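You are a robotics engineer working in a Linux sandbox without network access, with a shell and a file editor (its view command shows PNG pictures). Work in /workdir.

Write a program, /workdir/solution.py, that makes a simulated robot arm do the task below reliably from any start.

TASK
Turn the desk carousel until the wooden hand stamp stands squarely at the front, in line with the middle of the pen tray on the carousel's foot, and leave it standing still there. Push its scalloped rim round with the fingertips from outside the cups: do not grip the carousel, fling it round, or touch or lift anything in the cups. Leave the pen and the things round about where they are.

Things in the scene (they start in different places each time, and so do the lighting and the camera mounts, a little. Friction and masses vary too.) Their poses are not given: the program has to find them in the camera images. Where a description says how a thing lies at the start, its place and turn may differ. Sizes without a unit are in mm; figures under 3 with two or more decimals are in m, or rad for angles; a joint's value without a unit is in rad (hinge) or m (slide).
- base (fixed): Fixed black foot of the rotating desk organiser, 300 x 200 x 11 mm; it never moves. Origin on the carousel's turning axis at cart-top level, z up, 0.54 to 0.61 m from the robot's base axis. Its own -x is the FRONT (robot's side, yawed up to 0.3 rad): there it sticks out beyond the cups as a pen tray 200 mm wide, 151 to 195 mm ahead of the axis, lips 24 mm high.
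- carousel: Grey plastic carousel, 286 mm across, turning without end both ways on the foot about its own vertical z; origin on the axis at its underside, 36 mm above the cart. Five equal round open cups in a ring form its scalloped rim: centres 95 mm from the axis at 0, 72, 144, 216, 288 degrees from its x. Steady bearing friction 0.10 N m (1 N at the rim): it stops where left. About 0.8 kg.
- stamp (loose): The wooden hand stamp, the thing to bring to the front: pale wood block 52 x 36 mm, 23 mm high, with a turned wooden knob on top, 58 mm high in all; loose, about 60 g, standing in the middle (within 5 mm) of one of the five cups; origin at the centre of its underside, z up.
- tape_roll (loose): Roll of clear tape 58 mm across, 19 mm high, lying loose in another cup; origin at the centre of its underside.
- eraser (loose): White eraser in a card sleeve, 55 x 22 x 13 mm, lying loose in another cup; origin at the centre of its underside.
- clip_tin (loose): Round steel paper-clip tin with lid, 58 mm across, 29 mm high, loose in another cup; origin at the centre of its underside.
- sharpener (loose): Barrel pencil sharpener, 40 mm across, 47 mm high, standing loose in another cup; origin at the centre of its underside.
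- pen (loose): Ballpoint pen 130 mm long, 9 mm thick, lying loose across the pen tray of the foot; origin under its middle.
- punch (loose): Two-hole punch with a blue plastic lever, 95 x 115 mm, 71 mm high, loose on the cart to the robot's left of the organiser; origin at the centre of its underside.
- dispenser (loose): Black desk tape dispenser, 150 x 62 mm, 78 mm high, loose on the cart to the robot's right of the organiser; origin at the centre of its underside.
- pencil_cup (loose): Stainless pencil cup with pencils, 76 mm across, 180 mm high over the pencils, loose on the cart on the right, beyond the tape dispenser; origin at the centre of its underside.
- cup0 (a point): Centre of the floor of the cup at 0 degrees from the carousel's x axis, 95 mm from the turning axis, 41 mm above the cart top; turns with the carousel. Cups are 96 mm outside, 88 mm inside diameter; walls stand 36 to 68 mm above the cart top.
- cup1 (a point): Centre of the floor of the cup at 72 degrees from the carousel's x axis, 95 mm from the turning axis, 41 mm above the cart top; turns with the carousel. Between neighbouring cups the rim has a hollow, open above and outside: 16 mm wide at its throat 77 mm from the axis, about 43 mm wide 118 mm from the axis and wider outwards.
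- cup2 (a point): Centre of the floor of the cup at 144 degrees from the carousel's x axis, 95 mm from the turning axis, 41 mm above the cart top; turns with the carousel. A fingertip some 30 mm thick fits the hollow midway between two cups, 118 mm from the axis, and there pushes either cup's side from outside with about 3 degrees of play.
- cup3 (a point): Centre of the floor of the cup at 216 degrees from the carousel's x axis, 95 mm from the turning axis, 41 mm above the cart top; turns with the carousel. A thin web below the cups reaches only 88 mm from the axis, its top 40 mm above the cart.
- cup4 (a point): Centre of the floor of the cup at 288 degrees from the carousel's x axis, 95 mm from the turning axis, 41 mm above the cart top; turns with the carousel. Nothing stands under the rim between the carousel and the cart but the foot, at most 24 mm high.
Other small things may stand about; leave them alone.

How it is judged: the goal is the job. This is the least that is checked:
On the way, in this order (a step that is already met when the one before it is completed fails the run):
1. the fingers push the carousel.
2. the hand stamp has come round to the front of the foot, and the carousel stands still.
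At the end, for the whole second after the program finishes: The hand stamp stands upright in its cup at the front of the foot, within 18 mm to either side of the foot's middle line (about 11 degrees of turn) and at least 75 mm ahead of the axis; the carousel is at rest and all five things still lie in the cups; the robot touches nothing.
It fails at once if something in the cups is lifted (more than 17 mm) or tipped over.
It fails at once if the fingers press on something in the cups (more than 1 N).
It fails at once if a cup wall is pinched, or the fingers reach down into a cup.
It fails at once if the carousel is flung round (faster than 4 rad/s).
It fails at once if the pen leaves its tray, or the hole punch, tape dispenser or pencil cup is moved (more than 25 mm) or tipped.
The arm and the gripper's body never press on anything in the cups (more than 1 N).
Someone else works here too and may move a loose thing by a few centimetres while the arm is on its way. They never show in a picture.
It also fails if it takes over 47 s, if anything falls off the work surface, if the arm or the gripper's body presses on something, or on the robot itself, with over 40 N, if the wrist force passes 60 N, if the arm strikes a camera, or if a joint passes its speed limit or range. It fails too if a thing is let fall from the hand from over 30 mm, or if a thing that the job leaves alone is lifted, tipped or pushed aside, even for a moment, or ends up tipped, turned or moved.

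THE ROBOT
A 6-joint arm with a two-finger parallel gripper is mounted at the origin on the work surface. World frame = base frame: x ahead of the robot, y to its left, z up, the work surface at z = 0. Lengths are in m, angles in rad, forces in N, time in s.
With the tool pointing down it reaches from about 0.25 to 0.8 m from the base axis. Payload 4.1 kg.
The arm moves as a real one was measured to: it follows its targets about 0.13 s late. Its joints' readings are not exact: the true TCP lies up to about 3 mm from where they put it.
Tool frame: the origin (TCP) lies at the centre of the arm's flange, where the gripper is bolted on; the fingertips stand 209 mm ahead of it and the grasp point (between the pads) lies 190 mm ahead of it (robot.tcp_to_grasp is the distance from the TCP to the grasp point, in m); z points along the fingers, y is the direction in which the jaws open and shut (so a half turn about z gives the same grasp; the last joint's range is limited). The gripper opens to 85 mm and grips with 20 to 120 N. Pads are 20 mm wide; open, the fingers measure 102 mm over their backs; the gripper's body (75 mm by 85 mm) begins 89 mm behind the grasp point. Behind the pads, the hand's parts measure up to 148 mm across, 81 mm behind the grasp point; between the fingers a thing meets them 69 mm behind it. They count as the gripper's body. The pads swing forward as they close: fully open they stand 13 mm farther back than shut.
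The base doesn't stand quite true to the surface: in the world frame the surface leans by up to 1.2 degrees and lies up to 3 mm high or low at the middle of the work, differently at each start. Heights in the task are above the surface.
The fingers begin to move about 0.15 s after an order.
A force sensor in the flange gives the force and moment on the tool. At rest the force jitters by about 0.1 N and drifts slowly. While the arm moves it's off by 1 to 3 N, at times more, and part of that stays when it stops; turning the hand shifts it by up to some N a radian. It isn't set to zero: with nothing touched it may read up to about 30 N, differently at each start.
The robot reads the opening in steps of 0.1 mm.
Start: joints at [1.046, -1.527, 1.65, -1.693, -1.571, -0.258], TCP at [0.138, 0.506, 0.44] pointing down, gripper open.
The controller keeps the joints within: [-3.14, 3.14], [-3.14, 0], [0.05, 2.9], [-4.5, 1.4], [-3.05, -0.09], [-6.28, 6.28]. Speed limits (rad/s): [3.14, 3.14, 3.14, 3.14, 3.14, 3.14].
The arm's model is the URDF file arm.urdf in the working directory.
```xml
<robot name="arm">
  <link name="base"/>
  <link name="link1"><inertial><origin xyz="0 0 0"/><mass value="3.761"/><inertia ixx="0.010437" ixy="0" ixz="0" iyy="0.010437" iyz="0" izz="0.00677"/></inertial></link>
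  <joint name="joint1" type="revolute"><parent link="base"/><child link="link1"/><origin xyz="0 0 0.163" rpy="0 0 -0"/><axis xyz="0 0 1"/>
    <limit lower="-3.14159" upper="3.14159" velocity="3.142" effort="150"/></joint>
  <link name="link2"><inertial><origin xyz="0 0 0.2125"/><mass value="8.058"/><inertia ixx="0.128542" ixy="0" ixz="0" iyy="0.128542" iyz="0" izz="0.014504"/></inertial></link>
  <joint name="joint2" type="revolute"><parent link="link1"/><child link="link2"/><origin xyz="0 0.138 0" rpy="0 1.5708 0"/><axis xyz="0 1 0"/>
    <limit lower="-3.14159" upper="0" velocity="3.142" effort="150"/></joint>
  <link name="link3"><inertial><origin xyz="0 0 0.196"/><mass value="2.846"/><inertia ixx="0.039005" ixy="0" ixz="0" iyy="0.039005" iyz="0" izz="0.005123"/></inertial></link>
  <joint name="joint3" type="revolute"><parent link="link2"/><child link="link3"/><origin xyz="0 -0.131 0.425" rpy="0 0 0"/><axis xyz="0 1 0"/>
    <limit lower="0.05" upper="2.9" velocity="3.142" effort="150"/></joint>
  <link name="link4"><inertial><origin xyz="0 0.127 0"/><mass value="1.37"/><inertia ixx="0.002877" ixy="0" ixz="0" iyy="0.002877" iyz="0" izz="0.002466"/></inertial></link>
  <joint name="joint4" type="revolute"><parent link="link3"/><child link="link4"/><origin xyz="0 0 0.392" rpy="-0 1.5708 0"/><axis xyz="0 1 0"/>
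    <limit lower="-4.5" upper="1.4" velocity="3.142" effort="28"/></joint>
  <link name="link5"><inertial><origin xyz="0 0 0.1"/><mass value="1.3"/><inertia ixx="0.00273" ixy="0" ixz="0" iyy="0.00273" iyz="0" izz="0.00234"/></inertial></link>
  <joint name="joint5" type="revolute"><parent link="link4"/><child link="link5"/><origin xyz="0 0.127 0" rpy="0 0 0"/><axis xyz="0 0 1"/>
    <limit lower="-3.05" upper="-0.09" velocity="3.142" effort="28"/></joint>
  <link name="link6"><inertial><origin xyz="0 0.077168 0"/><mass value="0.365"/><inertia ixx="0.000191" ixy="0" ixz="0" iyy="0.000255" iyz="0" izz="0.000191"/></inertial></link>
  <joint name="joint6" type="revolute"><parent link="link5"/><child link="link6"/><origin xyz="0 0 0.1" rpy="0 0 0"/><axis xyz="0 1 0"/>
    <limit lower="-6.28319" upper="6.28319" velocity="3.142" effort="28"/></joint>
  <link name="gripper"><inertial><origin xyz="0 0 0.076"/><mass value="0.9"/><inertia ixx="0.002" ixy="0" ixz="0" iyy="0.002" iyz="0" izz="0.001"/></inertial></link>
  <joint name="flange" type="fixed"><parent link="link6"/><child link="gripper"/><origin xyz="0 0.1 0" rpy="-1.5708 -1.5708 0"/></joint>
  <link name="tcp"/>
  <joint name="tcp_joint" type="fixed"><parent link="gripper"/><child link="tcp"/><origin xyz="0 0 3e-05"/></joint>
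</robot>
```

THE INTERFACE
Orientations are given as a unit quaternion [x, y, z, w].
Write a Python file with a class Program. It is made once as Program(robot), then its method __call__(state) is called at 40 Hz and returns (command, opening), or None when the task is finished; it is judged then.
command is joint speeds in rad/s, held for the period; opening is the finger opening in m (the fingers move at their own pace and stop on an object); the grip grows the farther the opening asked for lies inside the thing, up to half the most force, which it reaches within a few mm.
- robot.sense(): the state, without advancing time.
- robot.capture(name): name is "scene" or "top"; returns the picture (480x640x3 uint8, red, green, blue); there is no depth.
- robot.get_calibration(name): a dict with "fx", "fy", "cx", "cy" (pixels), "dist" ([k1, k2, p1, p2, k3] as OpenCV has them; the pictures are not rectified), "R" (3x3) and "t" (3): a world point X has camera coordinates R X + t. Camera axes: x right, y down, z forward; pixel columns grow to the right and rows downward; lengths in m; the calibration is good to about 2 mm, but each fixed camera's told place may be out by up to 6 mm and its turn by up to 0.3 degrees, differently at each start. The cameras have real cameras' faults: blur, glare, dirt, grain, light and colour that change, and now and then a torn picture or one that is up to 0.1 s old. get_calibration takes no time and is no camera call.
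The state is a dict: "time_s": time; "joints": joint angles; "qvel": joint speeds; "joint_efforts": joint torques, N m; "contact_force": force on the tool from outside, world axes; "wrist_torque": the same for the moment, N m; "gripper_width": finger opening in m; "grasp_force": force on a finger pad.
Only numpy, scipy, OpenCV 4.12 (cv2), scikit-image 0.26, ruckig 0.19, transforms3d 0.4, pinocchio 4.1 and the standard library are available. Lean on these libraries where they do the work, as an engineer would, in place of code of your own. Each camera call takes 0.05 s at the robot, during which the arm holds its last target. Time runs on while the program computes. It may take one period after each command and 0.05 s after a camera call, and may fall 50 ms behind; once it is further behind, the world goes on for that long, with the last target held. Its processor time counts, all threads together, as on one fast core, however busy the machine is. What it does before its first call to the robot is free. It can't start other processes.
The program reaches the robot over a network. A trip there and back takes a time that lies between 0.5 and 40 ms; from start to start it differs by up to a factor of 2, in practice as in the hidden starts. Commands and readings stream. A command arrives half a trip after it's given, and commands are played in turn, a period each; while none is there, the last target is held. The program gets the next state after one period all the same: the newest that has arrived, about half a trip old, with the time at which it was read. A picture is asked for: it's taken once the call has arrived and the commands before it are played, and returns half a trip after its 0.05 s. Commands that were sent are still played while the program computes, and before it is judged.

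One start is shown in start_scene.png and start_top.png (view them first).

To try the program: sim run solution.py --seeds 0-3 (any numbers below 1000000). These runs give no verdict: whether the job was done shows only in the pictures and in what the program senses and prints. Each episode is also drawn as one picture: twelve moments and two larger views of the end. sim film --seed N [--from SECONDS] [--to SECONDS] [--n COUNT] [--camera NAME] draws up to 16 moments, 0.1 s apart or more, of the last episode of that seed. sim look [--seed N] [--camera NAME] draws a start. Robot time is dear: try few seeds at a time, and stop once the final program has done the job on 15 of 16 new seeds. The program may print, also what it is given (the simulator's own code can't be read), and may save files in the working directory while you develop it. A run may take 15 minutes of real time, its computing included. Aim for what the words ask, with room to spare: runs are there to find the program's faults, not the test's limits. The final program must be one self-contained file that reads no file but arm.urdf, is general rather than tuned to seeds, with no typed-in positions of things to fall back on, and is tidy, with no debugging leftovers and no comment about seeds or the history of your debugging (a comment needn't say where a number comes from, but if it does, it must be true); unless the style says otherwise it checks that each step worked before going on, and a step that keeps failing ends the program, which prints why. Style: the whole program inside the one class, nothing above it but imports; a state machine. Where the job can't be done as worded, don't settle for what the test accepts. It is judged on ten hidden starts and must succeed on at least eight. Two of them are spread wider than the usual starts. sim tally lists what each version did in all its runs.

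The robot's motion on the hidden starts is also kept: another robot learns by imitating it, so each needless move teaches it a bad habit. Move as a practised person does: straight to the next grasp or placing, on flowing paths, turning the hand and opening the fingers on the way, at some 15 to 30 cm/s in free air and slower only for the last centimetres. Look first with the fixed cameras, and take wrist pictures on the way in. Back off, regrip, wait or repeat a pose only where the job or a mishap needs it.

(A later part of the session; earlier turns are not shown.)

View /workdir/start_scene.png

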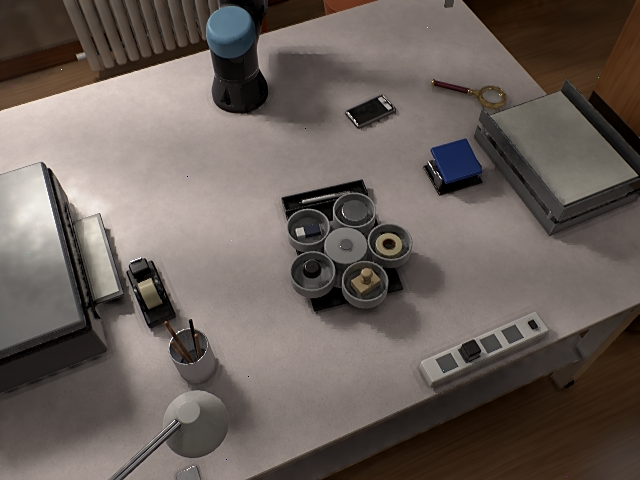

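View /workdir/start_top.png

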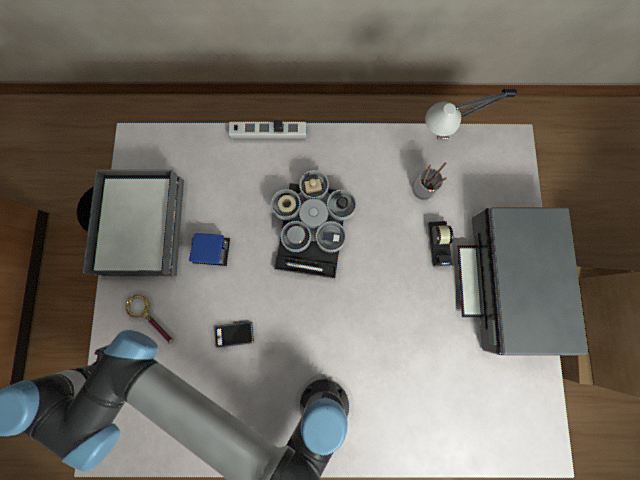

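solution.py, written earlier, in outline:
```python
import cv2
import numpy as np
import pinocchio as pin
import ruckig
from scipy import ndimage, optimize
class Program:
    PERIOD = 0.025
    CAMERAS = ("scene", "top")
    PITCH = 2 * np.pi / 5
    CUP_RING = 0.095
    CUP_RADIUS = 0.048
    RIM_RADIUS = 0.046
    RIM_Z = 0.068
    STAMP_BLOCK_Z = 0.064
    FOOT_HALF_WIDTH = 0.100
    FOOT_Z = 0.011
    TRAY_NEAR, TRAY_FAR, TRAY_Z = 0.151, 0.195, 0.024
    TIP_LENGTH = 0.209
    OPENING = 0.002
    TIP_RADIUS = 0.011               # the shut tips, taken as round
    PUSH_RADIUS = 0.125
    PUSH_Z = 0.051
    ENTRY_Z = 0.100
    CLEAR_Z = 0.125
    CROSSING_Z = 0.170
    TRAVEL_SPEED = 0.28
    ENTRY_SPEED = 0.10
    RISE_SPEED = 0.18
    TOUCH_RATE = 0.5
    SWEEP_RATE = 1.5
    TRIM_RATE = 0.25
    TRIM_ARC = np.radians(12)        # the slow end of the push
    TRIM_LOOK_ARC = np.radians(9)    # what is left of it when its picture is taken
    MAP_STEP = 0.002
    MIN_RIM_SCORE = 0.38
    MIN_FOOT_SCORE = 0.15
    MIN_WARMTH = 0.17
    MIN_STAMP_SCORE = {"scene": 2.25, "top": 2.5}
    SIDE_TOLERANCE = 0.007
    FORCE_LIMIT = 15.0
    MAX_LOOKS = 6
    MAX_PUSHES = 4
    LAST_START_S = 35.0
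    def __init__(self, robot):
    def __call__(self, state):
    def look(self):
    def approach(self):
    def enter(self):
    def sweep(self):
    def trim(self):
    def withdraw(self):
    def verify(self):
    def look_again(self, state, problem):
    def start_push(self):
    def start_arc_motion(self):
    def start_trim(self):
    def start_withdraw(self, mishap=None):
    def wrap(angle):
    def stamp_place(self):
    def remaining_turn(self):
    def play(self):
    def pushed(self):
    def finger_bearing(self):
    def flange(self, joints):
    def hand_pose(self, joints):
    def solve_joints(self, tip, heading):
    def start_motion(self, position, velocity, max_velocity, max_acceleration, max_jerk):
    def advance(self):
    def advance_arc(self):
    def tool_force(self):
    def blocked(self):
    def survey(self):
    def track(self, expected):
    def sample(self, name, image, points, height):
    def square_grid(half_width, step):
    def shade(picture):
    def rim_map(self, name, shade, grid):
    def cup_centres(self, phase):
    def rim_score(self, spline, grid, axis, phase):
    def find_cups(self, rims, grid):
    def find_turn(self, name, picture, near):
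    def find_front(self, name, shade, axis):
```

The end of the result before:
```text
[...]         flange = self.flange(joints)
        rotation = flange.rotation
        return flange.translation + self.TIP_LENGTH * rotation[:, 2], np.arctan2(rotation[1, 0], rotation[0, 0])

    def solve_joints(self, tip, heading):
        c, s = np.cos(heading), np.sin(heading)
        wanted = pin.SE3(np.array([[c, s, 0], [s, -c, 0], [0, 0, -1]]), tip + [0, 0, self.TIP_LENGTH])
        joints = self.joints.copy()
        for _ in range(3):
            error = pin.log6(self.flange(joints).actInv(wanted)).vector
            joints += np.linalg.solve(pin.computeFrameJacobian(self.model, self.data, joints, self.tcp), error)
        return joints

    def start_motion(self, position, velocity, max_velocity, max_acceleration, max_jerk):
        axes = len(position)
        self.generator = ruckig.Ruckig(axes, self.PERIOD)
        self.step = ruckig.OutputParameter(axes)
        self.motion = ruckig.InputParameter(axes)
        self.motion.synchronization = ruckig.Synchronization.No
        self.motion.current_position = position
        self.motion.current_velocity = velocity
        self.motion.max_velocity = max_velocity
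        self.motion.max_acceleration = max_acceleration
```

```bash
cd /workdir; cat > fuzz.py <<'E'
import numpy as np,io,contextlib,collections
from solution import Program
rng=np.random.default_rng(0)
class R:
    def __init__(s):s.q=np.array([1.046,-1.527,1.65,-1.693,-1.571,-0.258]);s.h=[s.q.copy()]*6;s.t=0
    def get_calibration(s,n):return {}
    def sense(s):return dict(time_s=s.t,joints=s.h[-6],contact_force=np.zeros(3),gripper_width=.085)
class P(Program):
    def survey(s):
        s.axis=rng.uniform(.5,.66)*np.exp(1j*rng.uniform(-.4,.4));s.front=np.pi+rng.uniform(-.45,.45)
        s.cup=s.front+rng.choice([-1,1])*rng.uniform(.2,np.pi)+2*np.pi*rng.integers(-1,2);s.stamp_offset=.004*np.exp(1j*rng.uniform(0,7))
    def track(s,e):
        s.cup=e+rng.normal()*{'trim':.05,'verify':.03,'approach':.015}[s.state.__name__];s.stamp_seen=True;return True
    def blocked(s):return rng.random()<.001
vm=am=0;T=[];lo=np.full(6,9.);hi=-lo;C=collections.Counter()
for k in range(1200):
    r=R();p=P(r);pv=np.zeros(6);o=io.StringIO()
    with contextlib.redirect_stdout(o):
        while (c:=p(r.sense())) is not None:
            r.q=r.q+c[0]*.025;r.h.append(r.q);r.t+=.025;vm=max(vm,abs(c[0]).max());am=max(am,abs(c[0]-pv).max()*40);pv=c[0]
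            lo=np.minimum(lo,r.q);hi=np.maximum(hi,r.q);assert r.t<47 and p.tip[2]>.0505,(k,p.state,p.tip)
    T.append(r.t);C[o.getvalue().splitlines()[-1][:6]]+=1
print(vm,am,np.percentile(T,[0,50,100]),lo.round(2),hi.round(2),C)
E
python fuzz.py
```

```text
1.3310596353522364 23.291723031069722 [ 5.175  7.4   16.525] [-0.92 -2.2   1.02 -2.19 -1.57 -2.84] [ 1.05 -0.83  2.34 -1.53 -1.57 -0.26] Counter({'Done: ': 1200})
```

```bash
cd /workdir; sim run solution.py --seeds 100-107
```

```text
seed 100: ran (8.7 s)
  peaks (forces smoothed over 0.04 s; joint_speed as a share of its limit): {'wrist_N': 1.62, 'joint_speed': 0.19}
  printed:
    Done: the stamp stands at the front, 0.4 mm from the middle line.
seed 101: ran (8.38 s, 0.08 s of it while the program computed)
  peaks (forces smoothed over 0.04 s; joint_speed as a share of its limit): {'wrist_N': 1.81, 'joint_speed': 0.24}
  printed:
    Done: the stamp stands at the front, 0.4 mm from the middle line.
seed 102: ran (8.44 s, 0.07 s of it while the program computed)
  peaks (forces smoothed over 0.04 s; joint_speed as a share of its limit): {'wrist_N': 1.43, 'joint_speed': 0.25}
  printed:
    Done: the stamp stands at the front, 0.7 mm from the middle line.
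seed 103: ran (10.08 s, 0.08 s of it while the program computed)
  peaks (forces smoothed over 0.04 s; joint_speed as a share of its limit): {'wrist_N': 1.81, 'joint_speed': 0.25}
  printed:
    Done: the stamp stands at the front, 0.4 mm from the middle line.
seed 104: ran (10.04 s, 0.09 s of it while the program computed)
  peaks (forces smoothed over 0.04 s; joint_speed as a share of its limit): {'wrist_N': 1.77, 'joint_speed': 0.23}
  printed:
    Done: the stamp stands at the front, 1.3 mm from the middle line.
seed 105: ran (8.62 s, 0.09 s of it while the program computed)
  peaks (forces smoothed over 0.04 s; joint_speed as a share of its limit): {'wrist_N': 1.98, 'joint_speed': 0.23}
  printed:
    Done: the stamp stands at the front, 0.6 mm from the middle line.
seed 106: ran (10.31 s, 0.06 s of it while the program computed)
  peaks (forces smoothed over 0.04 s; joint_speed as a share of its limit): {'wrist_N': 1.98, 'joint_speed': 0.23}
  printed:
    Done: the stamp stands at the front, 1.5 mm from the middle line.
seed 107: ran (8.46 s, 0.08 s of it while the program computed)
  peaks (forces smoothed over 0.04 s; joint_speed as a share of its limit): {'wrist_N': 1.78, 'joint_speed': 0.22}
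  printed:
    Done: the stamp stands at the front, 1.8 mm from the middle line.
seed 100 drawn, picture: /workdir/pics/film_41_100.png
seed 101 drawn, picture: /workdir/pics/film_41_101.png
seed 102 drawn, picture: /workdir/pics/film_41_102.png
seed 103 drawn, picture: /workdir/pics/film_41_103.png
seed 104 drawn, picture: /workdir/pics/film_41_104.png
seed 105 drawn, picture: /workdir/pics/film_41_105.png
seed 106 drawn, picture: /workdir/pics/film_41_106.png
seed 107 drawn, picture: /workdir/pics/film_41_107.png
8 run
```

```bash
cd /workdir; sim run solution.py --seeds 108-115 | grep -v drawn; cat > ends.py <<'E'
import cv2,glob,numpy as np
fs=sorted(glob.glob('pics/film_*_1[01][0-9].png'),key=lambda f:f[-7:])
E=[];D=[]
for f in fs:
    im=cv2.imread(f);e=im[675:,600:]
    t=cv2.resize(e[100:350,165:445],(480,428),interpolation=cv2.INTER_CUBIC);t=(255*(t/255)**.75).astype(np.uint8);cv2.putText(t,f[-7:-4],(5,25),0,.8,(0,0,255),2);E.append(t)
    a,b=im[:225,:300],im[450:675,900:]
    D.append(cv2.resize(np.clip(cv2.absdiff(a,b).astype(int)*3,0,255).astype(np.uint8),(480,360)))
for n,T in(('z',E),('d',D)):cv2.imwrite(n+'.png',cv2.vconcat([cv2.hconcat(T[i:i+4]) for i in range(0,16,4)]))
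E
python ends.py
```

View /workdir/z.png

View /workdir/d.png

```text
seed 108: ran (10.07 s, 0.1 s of it while the program computed)
  peaks (forces smoothed over 0.04 s; joint_speed as a share of its limit): {'wrist_N': 1.76, 'joint_speed': 0.18}
  printed:
    Done: the stamp stands at the front, 0.9 mm from the middle line.
seed 109: ran (10.0 s, 0.1 s of it while the program computed)
  peaks (forces smoothed over 0.04 s; joint_speed as a share of its limit): {'wrist_N': 1.8, 'joint_speed': 0.21}
  printed:
    Done: the stamp stands at the front, 1.7 mm from the middle line.
seed 110: ran (9.25 s, 0.1 s of it while the program computed)
  peaks (forces smoothed over 0.04 s; joint_speed as a share of its limit): {'wrist_N': 1.79, 'joint_speed': 0.3}
  printed:
    Done: the stamp stands at the front, 1.0 mm from the middle line.
seed 111: ran (8.08 s, 0.11 s of it while the program computed)
  peaks (forces smoothed over 0.04 s; joint_speed as a share of its limit): {'wrist_N': 1.72, 'joint_speed': 0.19}
  printed:
    Done: the stamp stands at the front, 0.9 mm from the middle line.
seed 112: ran (8.39 s, 0.12 s of it while the program computed)
  peaks (forces smoothed over 0.04 s; joint_speed as a share of its limit): {'wrist_N': 1.67, 'joint_speed': 0.22}
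  printed:
    Done: the stamp stands at the front, 0.9 mm from the middle line.
seed 113: ran (10.15 s, 0.07 s of it while the program computed)
  peaks (forces smoothed over 0.04 s; joint_speed as a share of its limit): {'wrist_N': 1.63, 'joint_speed': 0.25}
  printed:
    Done: the stamp stands at the front, 0.6 mm from the middle line.
seed 114: ran (8.5 s, 0.05 s of it while the program computed)
  peaks (forces smoothed over 0.04 s; joint_speed as a share of its limit): {'wrist_N': 3.76, 'joint_speed': 0.23}
  printed:
    Done: the stamp stands at the front, 0.4 mm from the middle line.
seed 115: ran (8.92 s, 0.07 s of it while the program computed)
  peaks (forces smoothed over 0.04 s; joint_speed as a share of its limit): {'wrist_N': 1.65, 'joint_speed': 0.27}
  printed:
    Done: the stamp stands at the front, 1.0 mm from the middle line.
8 run
```

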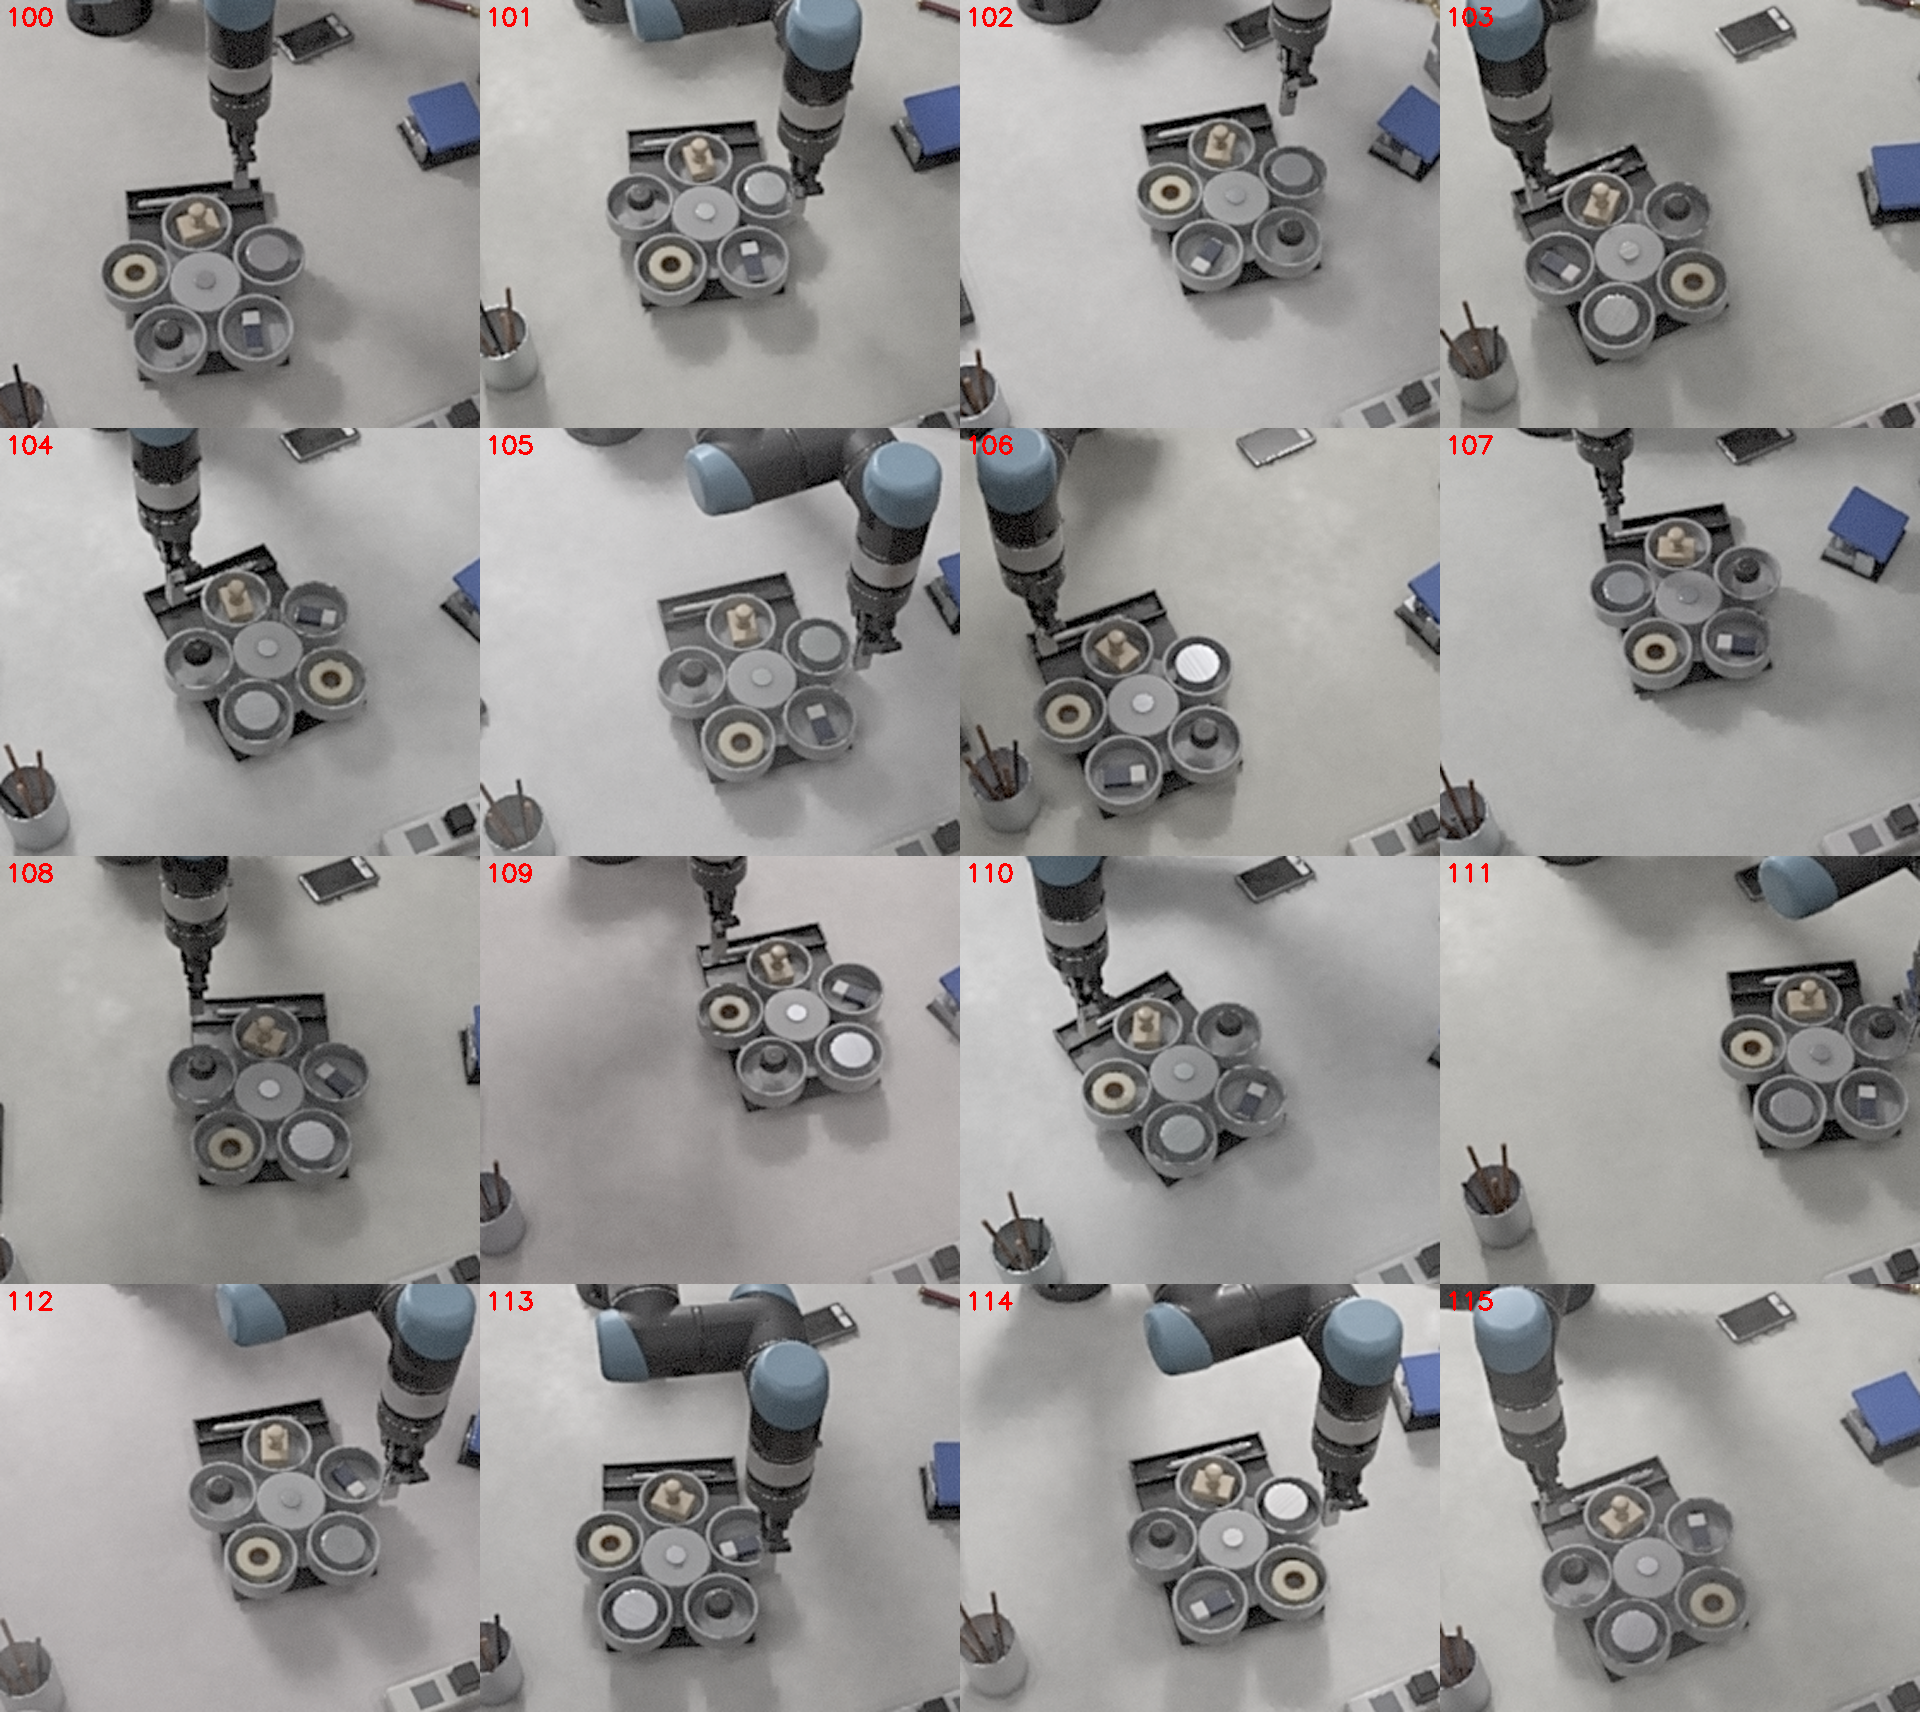

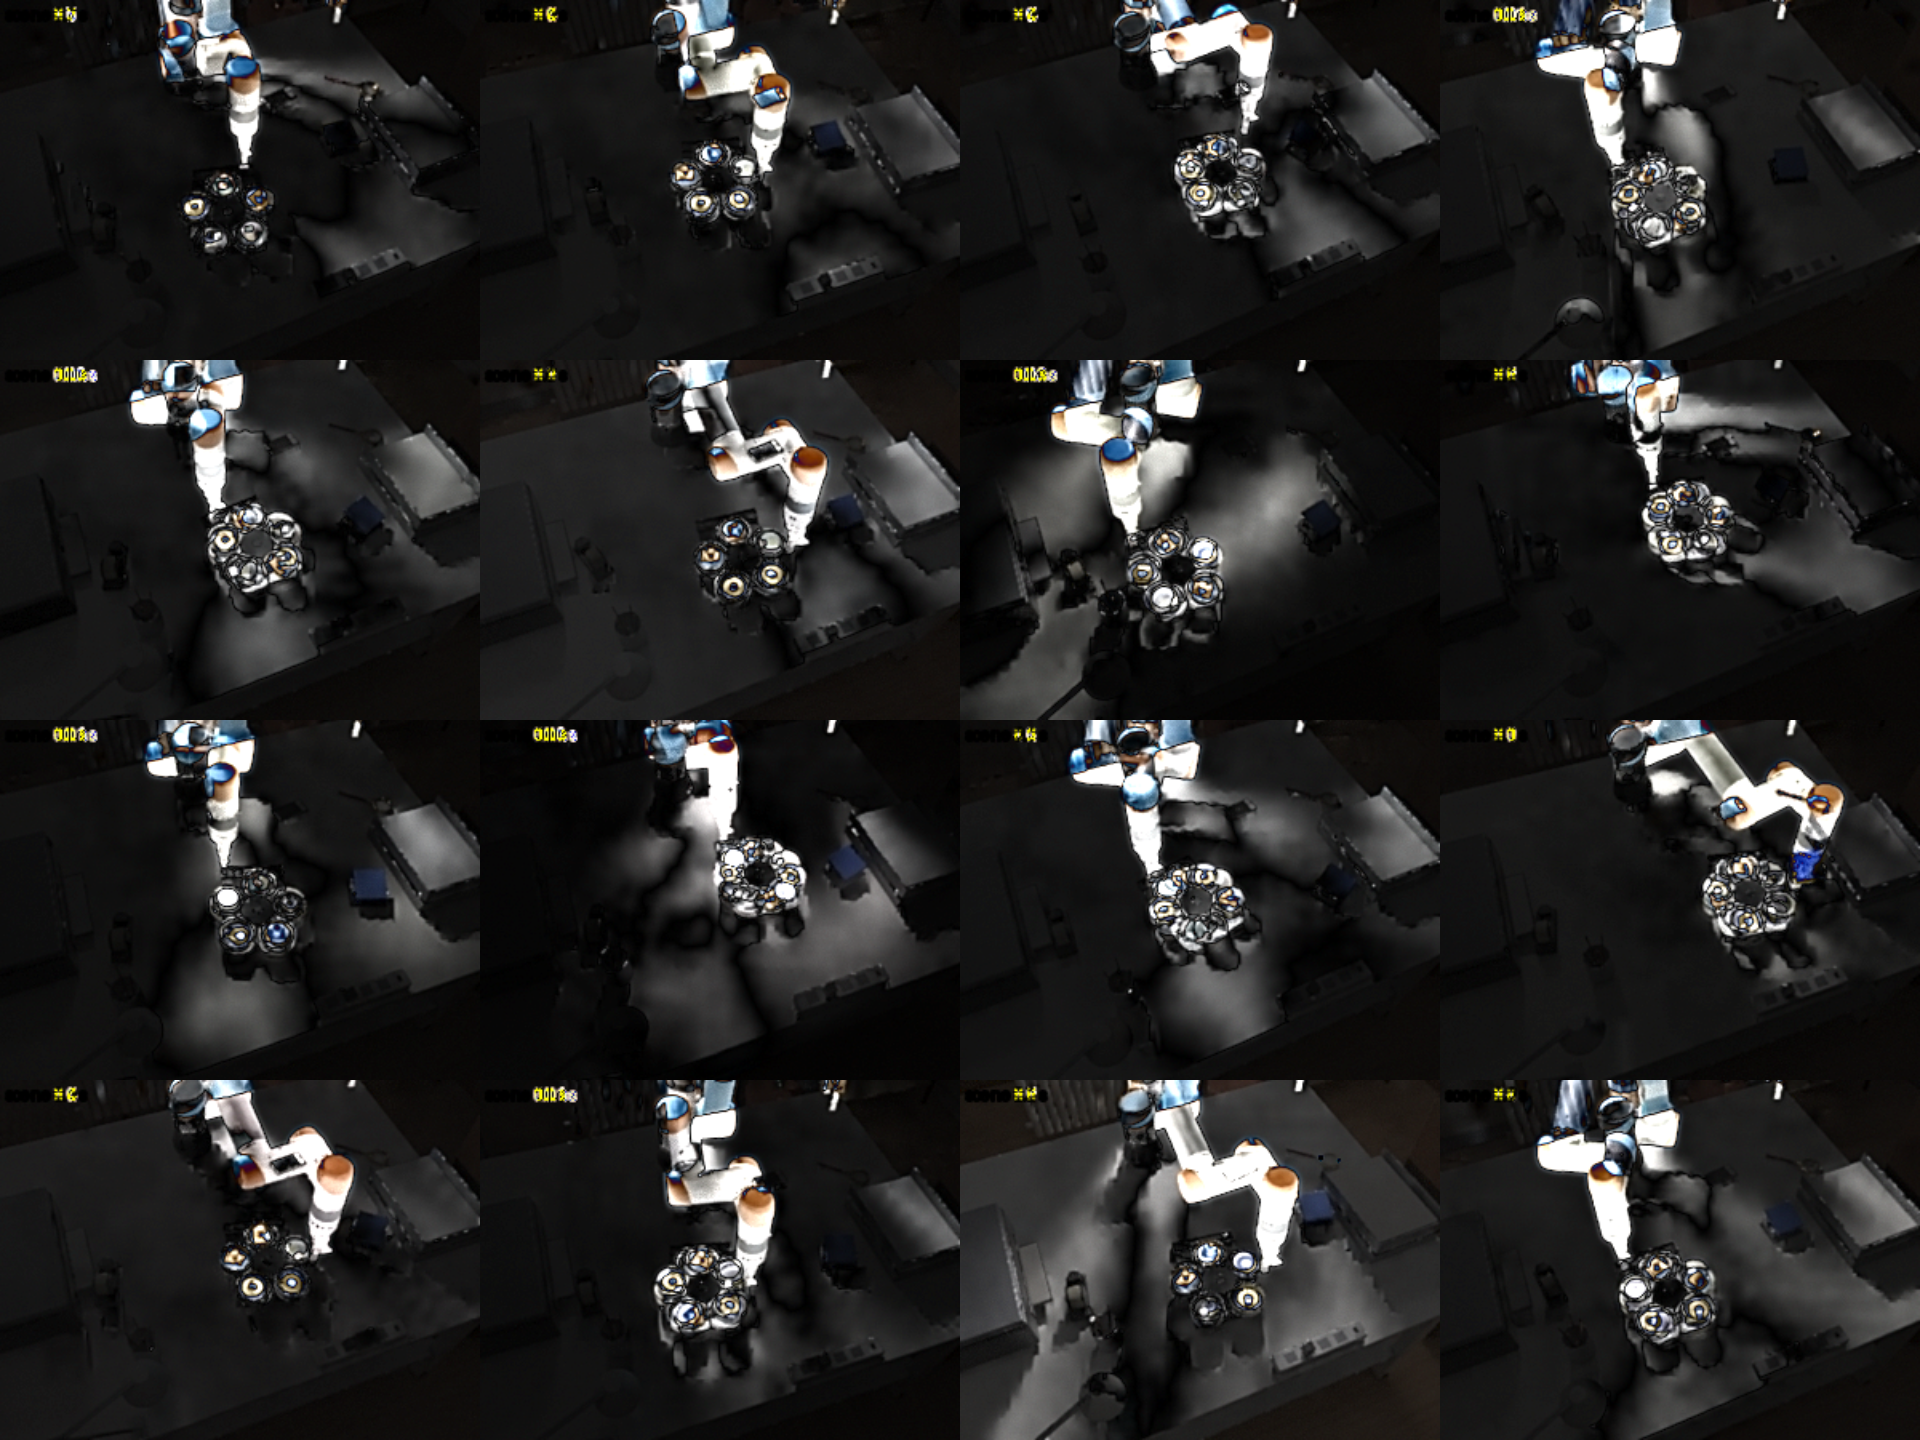

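```bash
cd /workdir; sim film --seed 111 --from 0 --to 8 --n 9 --camera top; sim tally solution.py; mkdir -p dev; mv grab.py mont.py vis.py t?.py pl.py zoom.py ends.py fuzz.py dbg*.py *.txt res.pkl z.png d.png *_m.png data logs dev/; ls . ; cp "$(ls -t pics/*.png | head -1)" dev/last.png
```

View /workdir/dev/last.png

```text
picture: /workdir/pics/part_0_111.png
version 1, grab.py: 2 runs, on seeds 0-1; peak wrist force 0 N, highest fall 0 mm, largest shift of a thing to be left alone 0 mm
version 2, grab.py: 22 runs, on seeds 2-23; peak wrist force 0 N, highest fall 0 mm, largest shift of a thing to be left alone 0 mm
version 3, dbg.py: 3 runs, on seeds 0-2; peak wrist force 12 N, highest fall 0 mm, largest shift of a thing to be left alone 0 mm
version 4, dbg.py: 4 runs, on seeds 0-3; peak wrist force 3 N, highest fall 0 mm, largest shift of a thing to be left alone 0 mm
version 5, dbgf.py: 2 runs, on seeds 4-5; peak wrist force 3 N, highest fall 0 mm, largest shift of a thing to be left alone 0 mm
version 6, solution.py as it stands: 16 runs, on seeds 100-115; peak wrist force 4 N, highest fall 0 mm, largest shift of a thing to be left alone 0 mm
arm.urdf
dev
pics
solution.py
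start_scene.png
start_top.png
```

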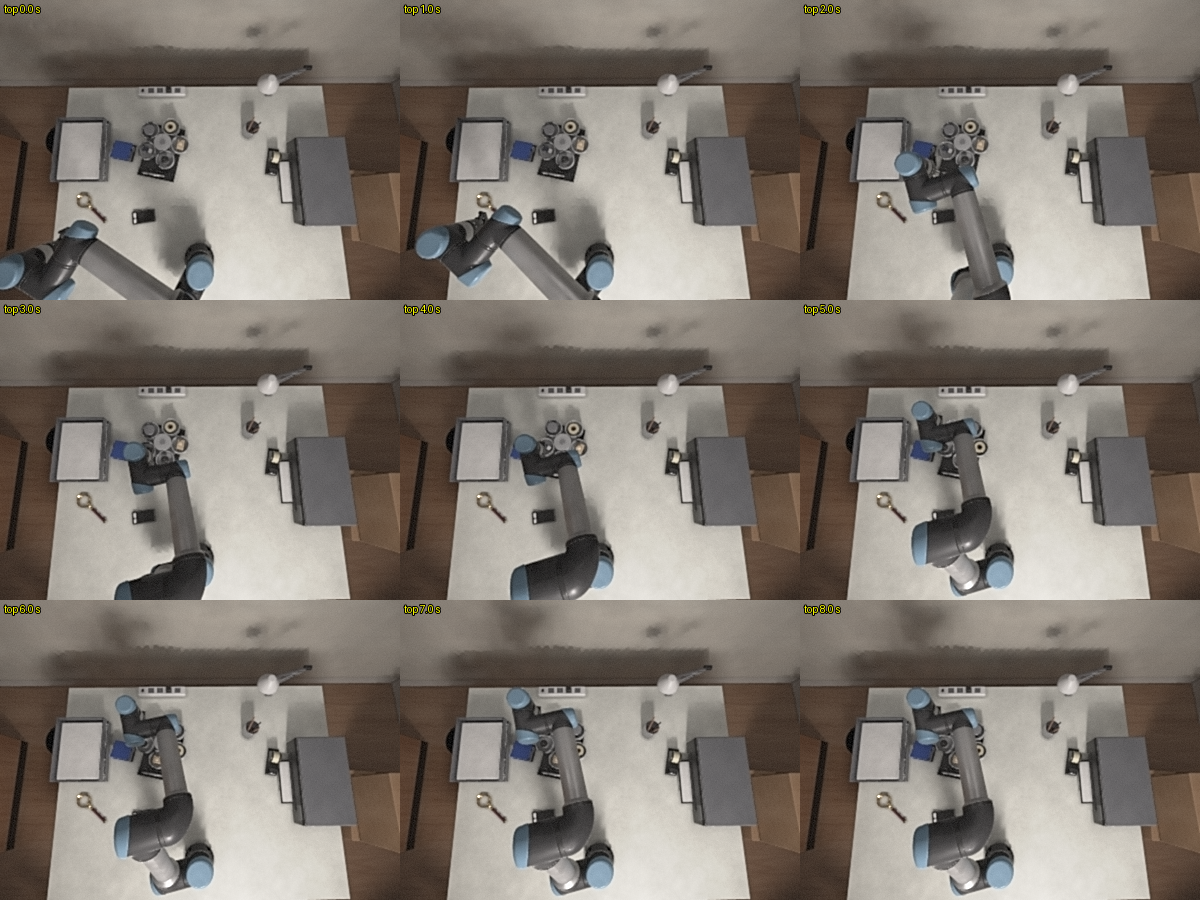

